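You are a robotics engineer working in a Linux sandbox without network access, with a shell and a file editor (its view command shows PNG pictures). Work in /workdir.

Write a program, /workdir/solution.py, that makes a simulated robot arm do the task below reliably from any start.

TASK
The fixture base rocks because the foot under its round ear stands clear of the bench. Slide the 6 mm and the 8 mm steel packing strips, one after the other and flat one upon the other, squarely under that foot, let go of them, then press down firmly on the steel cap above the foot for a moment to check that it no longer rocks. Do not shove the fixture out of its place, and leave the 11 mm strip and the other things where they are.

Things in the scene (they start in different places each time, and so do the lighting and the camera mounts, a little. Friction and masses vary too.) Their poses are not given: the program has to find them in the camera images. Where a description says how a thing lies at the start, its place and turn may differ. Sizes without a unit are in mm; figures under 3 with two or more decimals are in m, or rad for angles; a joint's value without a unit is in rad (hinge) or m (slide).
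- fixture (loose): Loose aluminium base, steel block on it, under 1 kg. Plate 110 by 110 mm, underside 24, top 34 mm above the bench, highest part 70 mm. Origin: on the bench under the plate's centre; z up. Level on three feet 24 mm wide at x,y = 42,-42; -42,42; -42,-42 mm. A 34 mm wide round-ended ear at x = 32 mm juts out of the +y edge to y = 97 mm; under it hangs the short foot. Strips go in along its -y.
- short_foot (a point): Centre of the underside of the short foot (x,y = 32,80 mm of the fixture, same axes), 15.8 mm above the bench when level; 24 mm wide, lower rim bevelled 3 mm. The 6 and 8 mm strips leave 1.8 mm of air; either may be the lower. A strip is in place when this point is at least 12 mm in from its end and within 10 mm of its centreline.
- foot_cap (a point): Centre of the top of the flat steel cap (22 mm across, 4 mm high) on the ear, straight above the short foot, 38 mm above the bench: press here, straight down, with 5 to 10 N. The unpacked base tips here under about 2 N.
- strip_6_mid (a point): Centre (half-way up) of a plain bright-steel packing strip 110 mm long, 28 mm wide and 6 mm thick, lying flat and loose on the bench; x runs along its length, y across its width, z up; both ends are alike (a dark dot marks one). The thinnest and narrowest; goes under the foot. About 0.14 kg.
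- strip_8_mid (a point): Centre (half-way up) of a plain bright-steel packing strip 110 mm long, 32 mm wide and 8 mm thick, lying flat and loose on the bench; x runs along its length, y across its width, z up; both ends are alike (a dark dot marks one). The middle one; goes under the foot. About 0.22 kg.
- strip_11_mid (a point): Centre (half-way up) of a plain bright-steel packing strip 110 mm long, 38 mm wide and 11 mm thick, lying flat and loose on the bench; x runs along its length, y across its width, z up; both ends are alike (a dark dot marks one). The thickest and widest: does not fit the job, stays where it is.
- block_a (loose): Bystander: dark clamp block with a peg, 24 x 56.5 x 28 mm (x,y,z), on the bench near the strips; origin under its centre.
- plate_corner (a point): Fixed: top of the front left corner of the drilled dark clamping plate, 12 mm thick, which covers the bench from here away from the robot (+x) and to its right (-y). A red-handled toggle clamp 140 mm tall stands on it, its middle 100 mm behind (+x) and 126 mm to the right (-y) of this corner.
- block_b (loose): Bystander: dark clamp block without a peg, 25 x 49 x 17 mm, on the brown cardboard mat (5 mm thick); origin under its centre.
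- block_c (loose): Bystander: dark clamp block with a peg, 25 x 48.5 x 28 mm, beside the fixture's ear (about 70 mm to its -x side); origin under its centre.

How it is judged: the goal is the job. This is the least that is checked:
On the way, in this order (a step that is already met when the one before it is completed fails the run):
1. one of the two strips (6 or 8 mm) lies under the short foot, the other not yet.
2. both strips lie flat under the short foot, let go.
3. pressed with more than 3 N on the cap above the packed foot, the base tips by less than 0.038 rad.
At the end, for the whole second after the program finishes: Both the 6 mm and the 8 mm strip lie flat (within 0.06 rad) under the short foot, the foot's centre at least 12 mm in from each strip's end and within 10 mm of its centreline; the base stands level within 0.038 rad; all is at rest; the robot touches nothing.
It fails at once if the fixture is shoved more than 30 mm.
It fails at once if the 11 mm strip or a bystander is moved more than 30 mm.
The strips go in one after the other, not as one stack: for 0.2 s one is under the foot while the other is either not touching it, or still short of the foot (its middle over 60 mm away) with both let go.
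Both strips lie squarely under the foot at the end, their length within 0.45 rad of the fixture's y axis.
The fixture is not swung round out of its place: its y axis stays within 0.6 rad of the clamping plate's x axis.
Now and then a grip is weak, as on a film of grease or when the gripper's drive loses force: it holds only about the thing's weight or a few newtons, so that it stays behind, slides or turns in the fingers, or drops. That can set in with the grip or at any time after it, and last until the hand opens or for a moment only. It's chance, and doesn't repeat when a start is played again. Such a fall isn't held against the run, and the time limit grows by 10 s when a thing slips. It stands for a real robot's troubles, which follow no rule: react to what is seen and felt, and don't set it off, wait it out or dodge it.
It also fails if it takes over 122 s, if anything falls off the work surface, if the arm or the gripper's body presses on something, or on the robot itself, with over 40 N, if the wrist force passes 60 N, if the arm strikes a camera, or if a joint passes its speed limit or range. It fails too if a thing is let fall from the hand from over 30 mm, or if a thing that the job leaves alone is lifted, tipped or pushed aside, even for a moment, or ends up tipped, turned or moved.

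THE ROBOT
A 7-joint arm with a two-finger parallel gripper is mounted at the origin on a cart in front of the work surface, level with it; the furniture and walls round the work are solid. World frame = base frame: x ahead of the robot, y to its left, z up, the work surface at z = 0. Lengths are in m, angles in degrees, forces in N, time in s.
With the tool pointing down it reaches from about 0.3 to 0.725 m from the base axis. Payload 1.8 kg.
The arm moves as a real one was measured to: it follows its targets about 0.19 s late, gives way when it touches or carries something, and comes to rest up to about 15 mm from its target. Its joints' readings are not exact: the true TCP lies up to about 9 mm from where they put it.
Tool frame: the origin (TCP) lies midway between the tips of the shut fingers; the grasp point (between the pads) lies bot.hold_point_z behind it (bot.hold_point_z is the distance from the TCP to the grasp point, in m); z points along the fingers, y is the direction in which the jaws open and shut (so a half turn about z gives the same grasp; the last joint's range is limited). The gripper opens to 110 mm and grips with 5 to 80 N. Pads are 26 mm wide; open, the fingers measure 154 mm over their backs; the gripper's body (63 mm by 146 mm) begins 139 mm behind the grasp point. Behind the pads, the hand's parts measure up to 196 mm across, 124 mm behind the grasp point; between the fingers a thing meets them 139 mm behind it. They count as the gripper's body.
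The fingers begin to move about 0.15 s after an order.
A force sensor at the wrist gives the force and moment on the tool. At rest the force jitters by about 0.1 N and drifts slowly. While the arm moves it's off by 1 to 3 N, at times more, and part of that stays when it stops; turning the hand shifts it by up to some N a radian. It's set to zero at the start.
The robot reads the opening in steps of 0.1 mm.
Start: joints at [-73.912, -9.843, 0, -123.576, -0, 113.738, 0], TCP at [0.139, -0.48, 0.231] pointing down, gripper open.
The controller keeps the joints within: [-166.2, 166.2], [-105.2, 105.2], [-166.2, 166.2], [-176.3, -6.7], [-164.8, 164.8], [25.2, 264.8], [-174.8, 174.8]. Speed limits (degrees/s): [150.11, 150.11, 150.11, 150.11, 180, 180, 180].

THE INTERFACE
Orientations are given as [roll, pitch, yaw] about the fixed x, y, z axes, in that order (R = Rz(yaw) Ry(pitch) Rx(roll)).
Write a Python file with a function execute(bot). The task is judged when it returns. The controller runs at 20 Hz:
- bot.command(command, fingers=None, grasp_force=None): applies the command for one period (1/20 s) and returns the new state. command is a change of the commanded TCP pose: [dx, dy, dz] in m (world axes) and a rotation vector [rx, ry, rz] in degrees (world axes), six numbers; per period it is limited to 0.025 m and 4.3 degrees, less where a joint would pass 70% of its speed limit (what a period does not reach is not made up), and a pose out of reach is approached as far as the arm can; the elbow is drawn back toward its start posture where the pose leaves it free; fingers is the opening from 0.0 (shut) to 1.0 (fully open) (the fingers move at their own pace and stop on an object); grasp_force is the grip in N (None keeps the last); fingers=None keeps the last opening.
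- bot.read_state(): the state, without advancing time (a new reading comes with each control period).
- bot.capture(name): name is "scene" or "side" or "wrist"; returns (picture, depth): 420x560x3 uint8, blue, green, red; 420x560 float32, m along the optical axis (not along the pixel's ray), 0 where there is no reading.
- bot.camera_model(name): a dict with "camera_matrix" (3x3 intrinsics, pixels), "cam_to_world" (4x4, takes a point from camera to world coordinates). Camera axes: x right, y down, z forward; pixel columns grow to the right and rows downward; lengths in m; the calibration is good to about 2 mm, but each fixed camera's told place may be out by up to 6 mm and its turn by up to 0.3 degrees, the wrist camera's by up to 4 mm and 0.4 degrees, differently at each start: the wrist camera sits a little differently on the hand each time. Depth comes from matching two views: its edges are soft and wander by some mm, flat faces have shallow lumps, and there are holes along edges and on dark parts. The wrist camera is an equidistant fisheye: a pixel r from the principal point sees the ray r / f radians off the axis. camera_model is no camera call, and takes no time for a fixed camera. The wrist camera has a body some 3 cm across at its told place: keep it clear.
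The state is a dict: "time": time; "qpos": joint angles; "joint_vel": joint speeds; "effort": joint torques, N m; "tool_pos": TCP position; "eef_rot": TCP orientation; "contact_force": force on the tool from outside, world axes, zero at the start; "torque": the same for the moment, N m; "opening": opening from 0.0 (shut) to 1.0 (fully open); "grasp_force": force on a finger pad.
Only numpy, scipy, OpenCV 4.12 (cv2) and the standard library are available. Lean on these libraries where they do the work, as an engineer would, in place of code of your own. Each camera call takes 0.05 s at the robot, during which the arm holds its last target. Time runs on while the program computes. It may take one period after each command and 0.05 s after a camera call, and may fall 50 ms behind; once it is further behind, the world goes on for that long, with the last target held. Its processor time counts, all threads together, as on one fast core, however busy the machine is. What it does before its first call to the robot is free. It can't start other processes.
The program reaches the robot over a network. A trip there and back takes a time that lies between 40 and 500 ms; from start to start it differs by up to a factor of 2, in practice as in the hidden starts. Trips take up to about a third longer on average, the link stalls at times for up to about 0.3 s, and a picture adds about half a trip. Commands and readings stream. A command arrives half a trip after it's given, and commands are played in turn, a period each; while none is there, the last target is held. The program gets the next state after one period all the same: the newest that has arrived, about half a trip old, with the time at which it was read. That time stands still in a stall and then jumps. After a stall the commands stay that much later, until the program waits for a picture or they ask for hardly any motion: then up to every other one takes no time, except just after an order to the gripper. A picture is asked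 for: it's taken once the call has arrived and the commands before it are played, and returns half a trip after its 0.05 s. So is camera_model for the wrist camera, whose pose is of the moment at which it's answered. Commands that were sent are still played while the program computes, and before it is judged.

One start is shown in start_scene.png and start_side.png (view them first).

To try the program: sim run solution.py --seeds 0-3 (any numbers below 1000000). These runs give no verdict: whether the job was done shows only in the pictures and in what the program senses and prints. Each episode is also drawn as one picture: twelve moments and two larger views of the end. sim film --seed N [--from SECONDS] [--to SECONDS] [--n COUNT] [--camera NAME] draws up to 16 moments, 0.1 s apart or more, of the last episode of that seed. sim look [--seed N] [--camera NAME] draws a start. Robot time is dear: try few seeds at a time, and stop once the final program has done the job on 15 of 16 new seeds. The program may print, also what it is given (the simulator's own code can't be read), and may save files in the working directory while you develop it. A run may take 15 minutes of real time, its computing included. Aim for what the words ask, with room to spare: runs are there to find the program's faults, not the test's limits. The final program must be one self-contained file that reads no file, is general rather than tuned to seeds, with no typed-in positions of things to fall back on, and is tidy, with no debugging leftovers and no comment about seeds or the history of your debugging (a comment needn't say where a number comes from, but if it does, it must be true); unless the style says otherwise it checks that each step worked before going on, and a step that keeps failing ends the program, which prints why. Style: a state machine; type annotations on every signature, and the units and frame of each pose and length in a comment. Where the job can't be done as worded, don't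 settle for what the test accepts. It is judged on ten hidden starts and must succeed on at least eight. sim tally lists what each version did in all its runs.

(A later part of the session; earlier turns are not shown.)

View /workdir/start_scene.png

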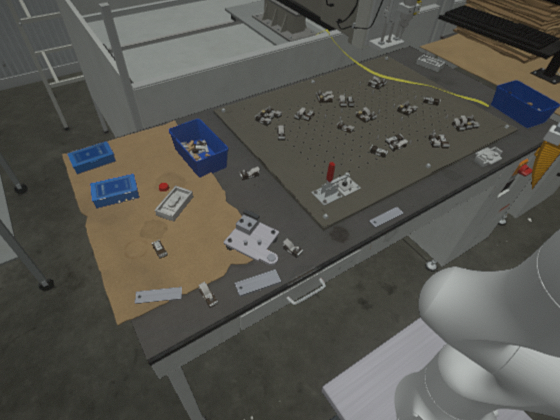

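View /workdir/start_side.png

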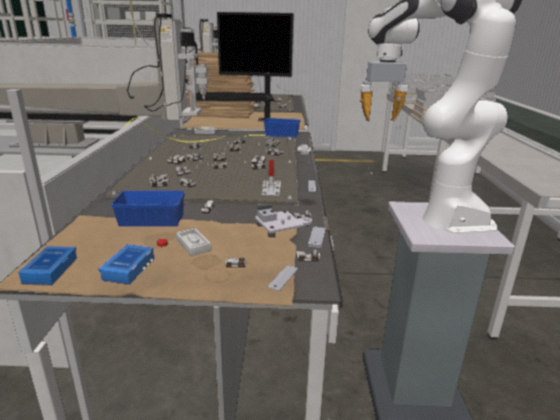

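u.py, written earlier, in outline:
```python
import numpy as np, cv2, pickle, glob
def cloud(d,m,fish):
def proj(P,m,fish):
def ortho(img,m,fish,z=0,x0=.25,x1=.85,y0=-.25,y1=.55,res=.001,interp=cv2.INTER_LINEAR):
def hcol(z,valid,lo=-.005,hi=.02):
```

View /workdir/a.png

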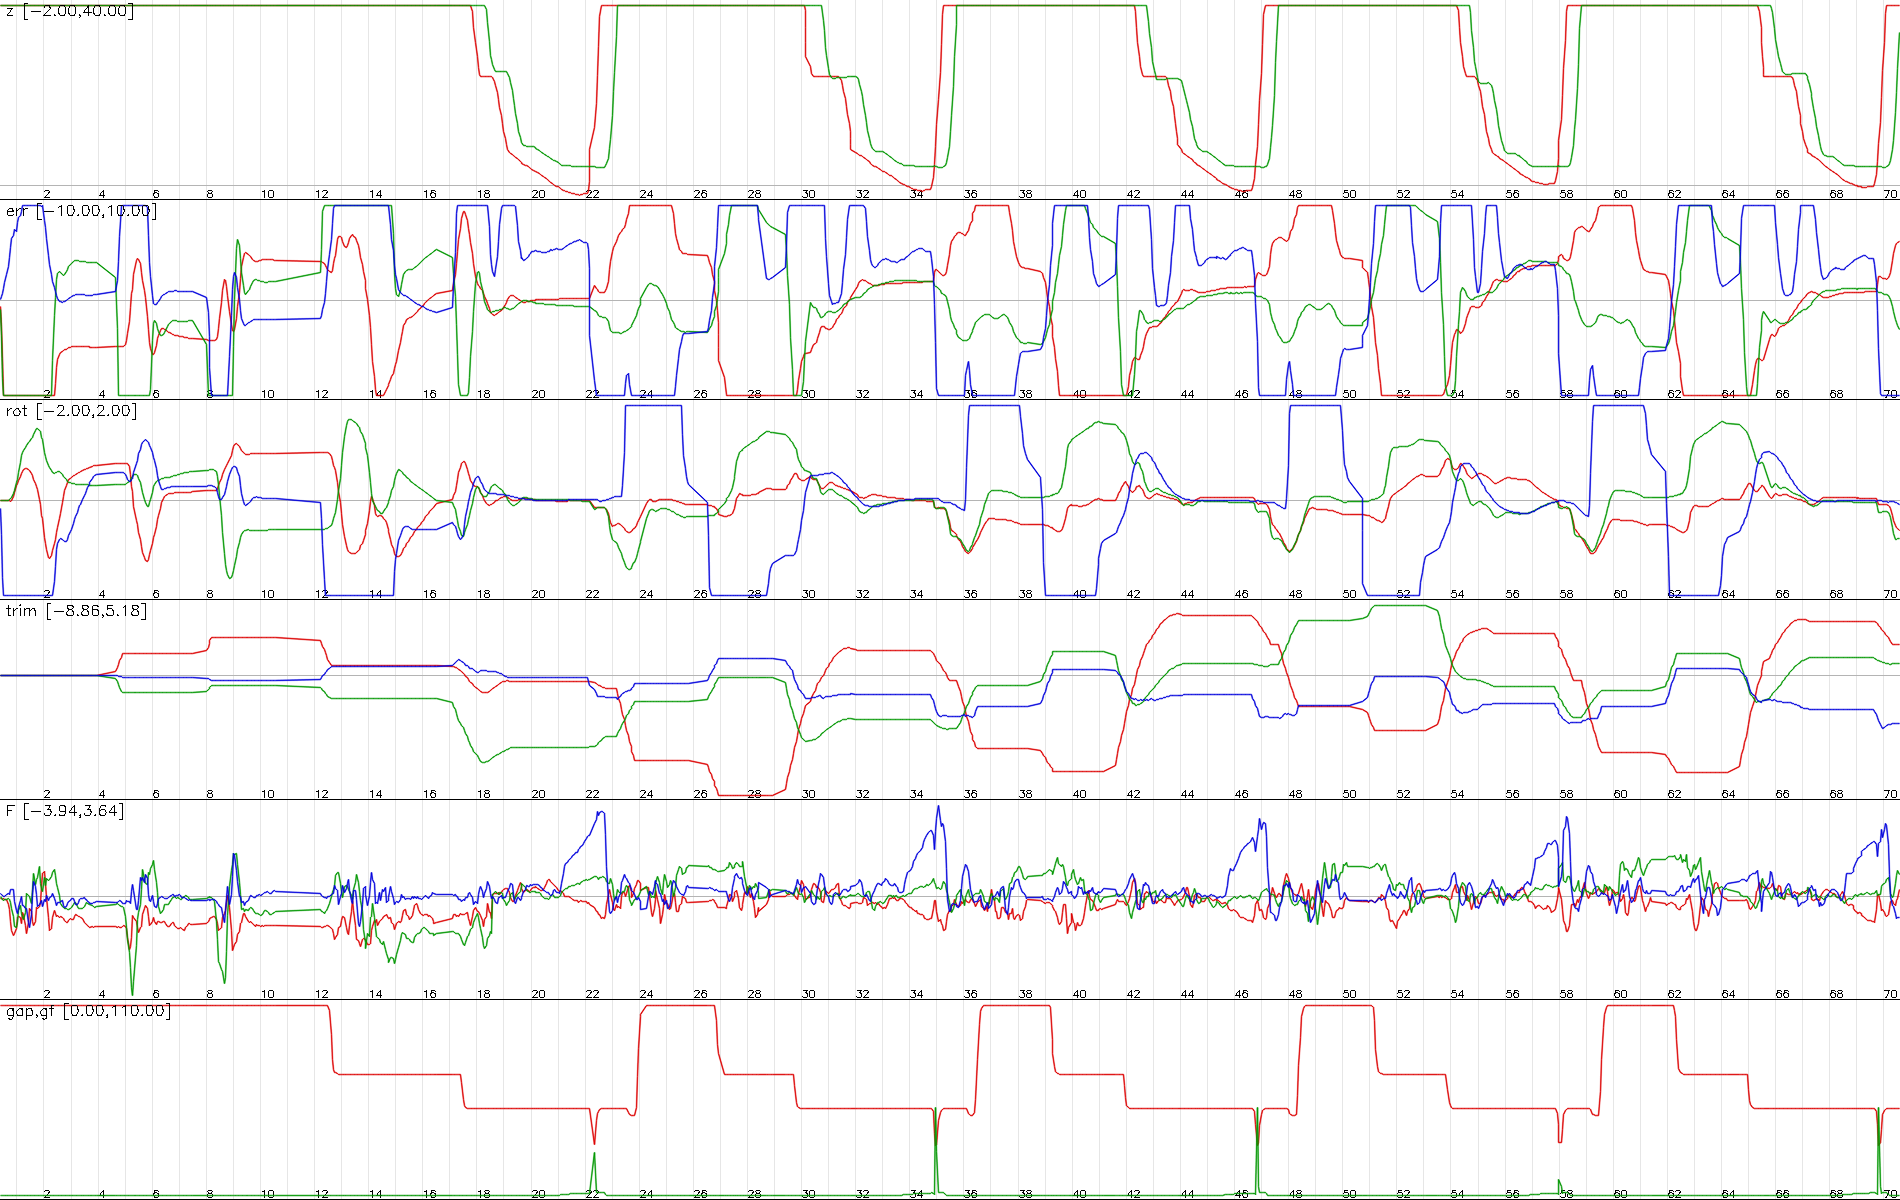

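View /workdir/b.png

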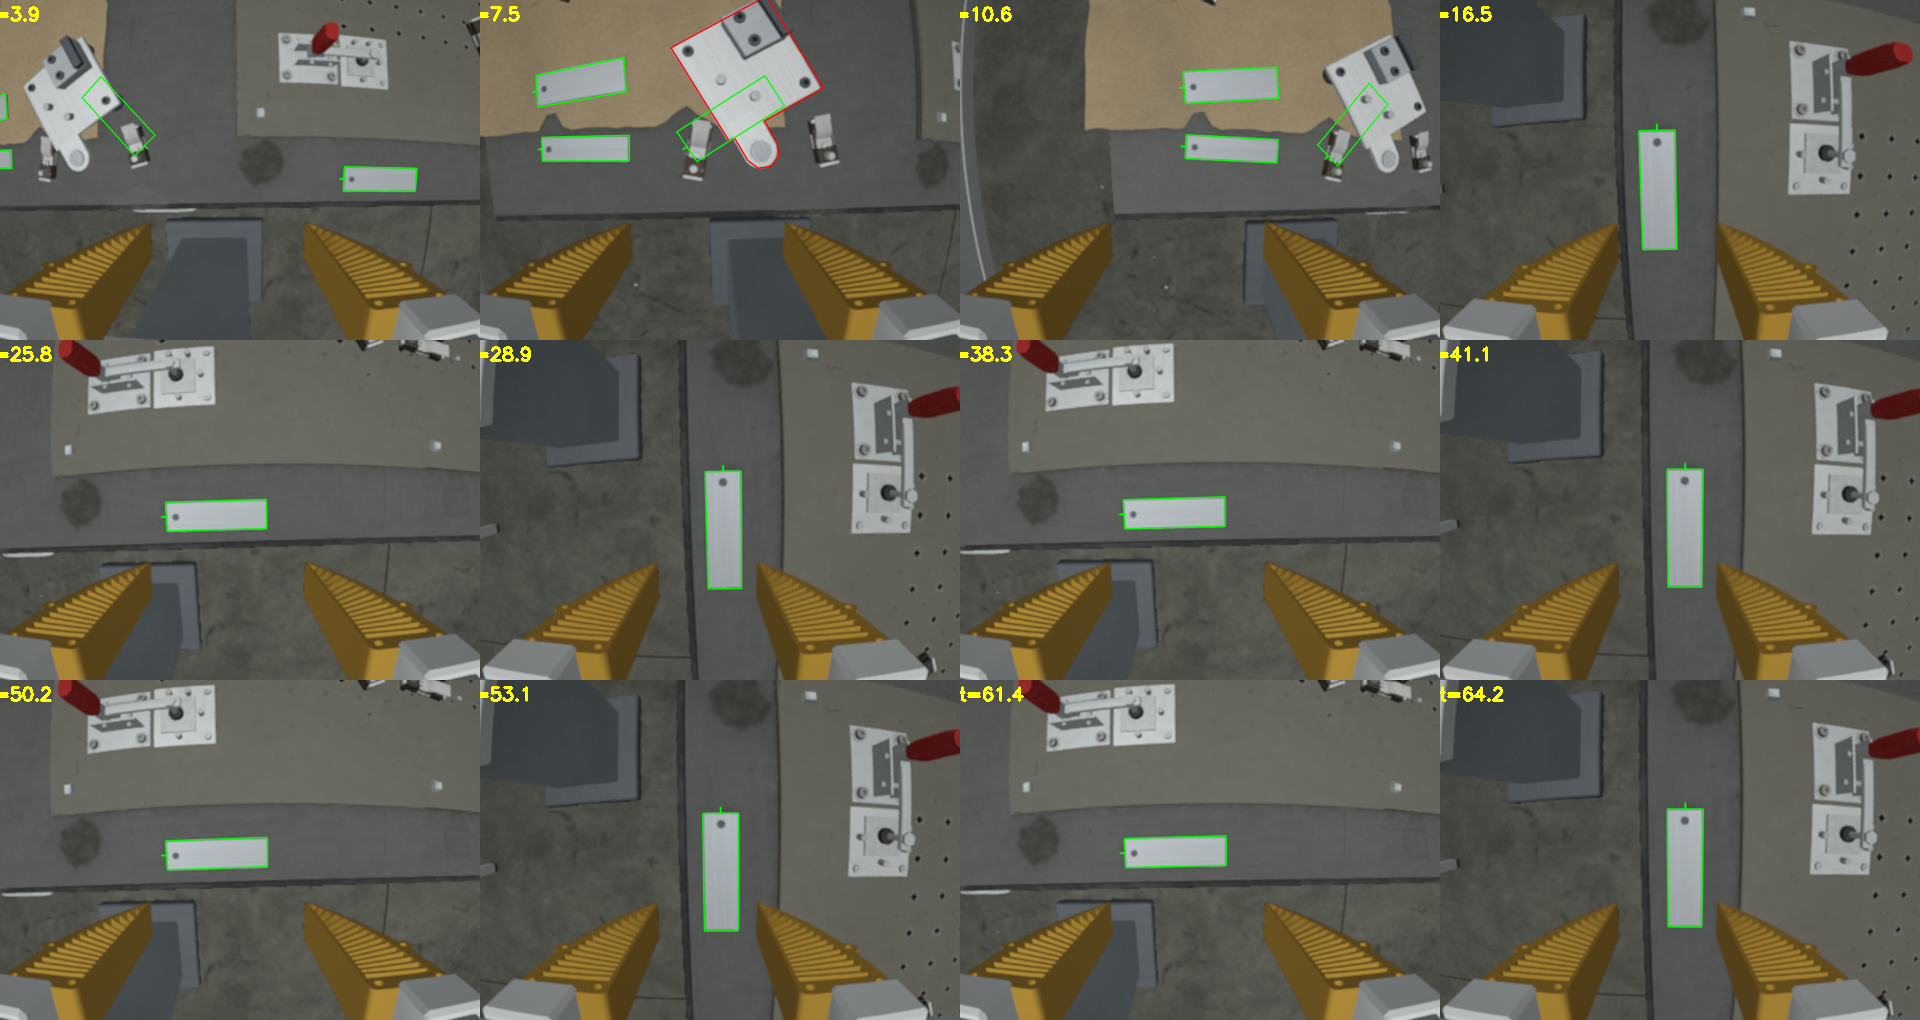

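```bash
cd /workdir; cat > fr.py <<'E'
from u import *
from scipy.spatial.transform import Rotation as R
np.set_printoptions(precision=4,suppress=True,linewidth=200)
DH=[(0,.333,0),(0,0,-90),(0,.316,90),(.0825,0,90),(-.0825,.384,-90),(0,0,90),(.088,0,90)]
def fk(q):
    T=np.eye(4);ax=[];o=[]
    for (a,d,al),t in zip(DH,q):
        al=np.radians(al);ca,sa,c,s=np.cos(al),np.sin(al),np.cos(t),np.sin(t)
        T=T@np.array([[c,-s,0,a],[s*ca,c*ca,-sa,-sa*d],[s*sa,c*sa,ca,ca*d],[0,0,0,1]]);ax.append(T[:3,2]);o.append(T[:3,3])
    return T,np.array(ax),np.array(o)
L,caps=pickle.load(open('d/p2.pkl','rb'))
q=np.radians(L[:,20:27])
for i in (0,200,500):
    T,_,_=fk(q[i]);print(T[:3,:3].T@(L[i,4:7]-T[:3,3]),(R.from_matrix(T[:3,:3]).inv()*R.from_euler('xyz',L[i,10:13],degrees=True)).as_rotvec(degrees=True))
E_=[]
for i in range(len(L)):
    T,ax,o=fk(q[i]);J=np.r_[np.cross(ax,L[i,4:7]-o).T,ax.T]
    k=max(i-4,0)
    e=np.r_[L[k,1:4]-L[i,4:7],(R.from_euler('xyz',L[k,13:16],degrees=True)*R.from_euler('xyz',L[i,10:13],degrees=True).inv()).as_rotvec()]
    E_.append(np.linalg.pinv(J)@e)
E_=np.degrees(E_);v=np.gradient(np.degrees(q),axis=0)*20
plot(L[:,0],[('j%d'%(j+1),[np.clip(E_[:,j],-1.5,1.5),np.clip(v[:,j]/2,-1,1)]) for j in range(7)],'a.png',W=1900,H=170)
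E
python3 fr.py
```

View /workdir/a.png

```text
[ 0.     -0.      0.3483] [ 0.  0. -0.]
[-0.     -0.      0.3483] [ 0. -0. -0.]
[-0.     -0.      0.3483] [ 0. -0.  0.]
```

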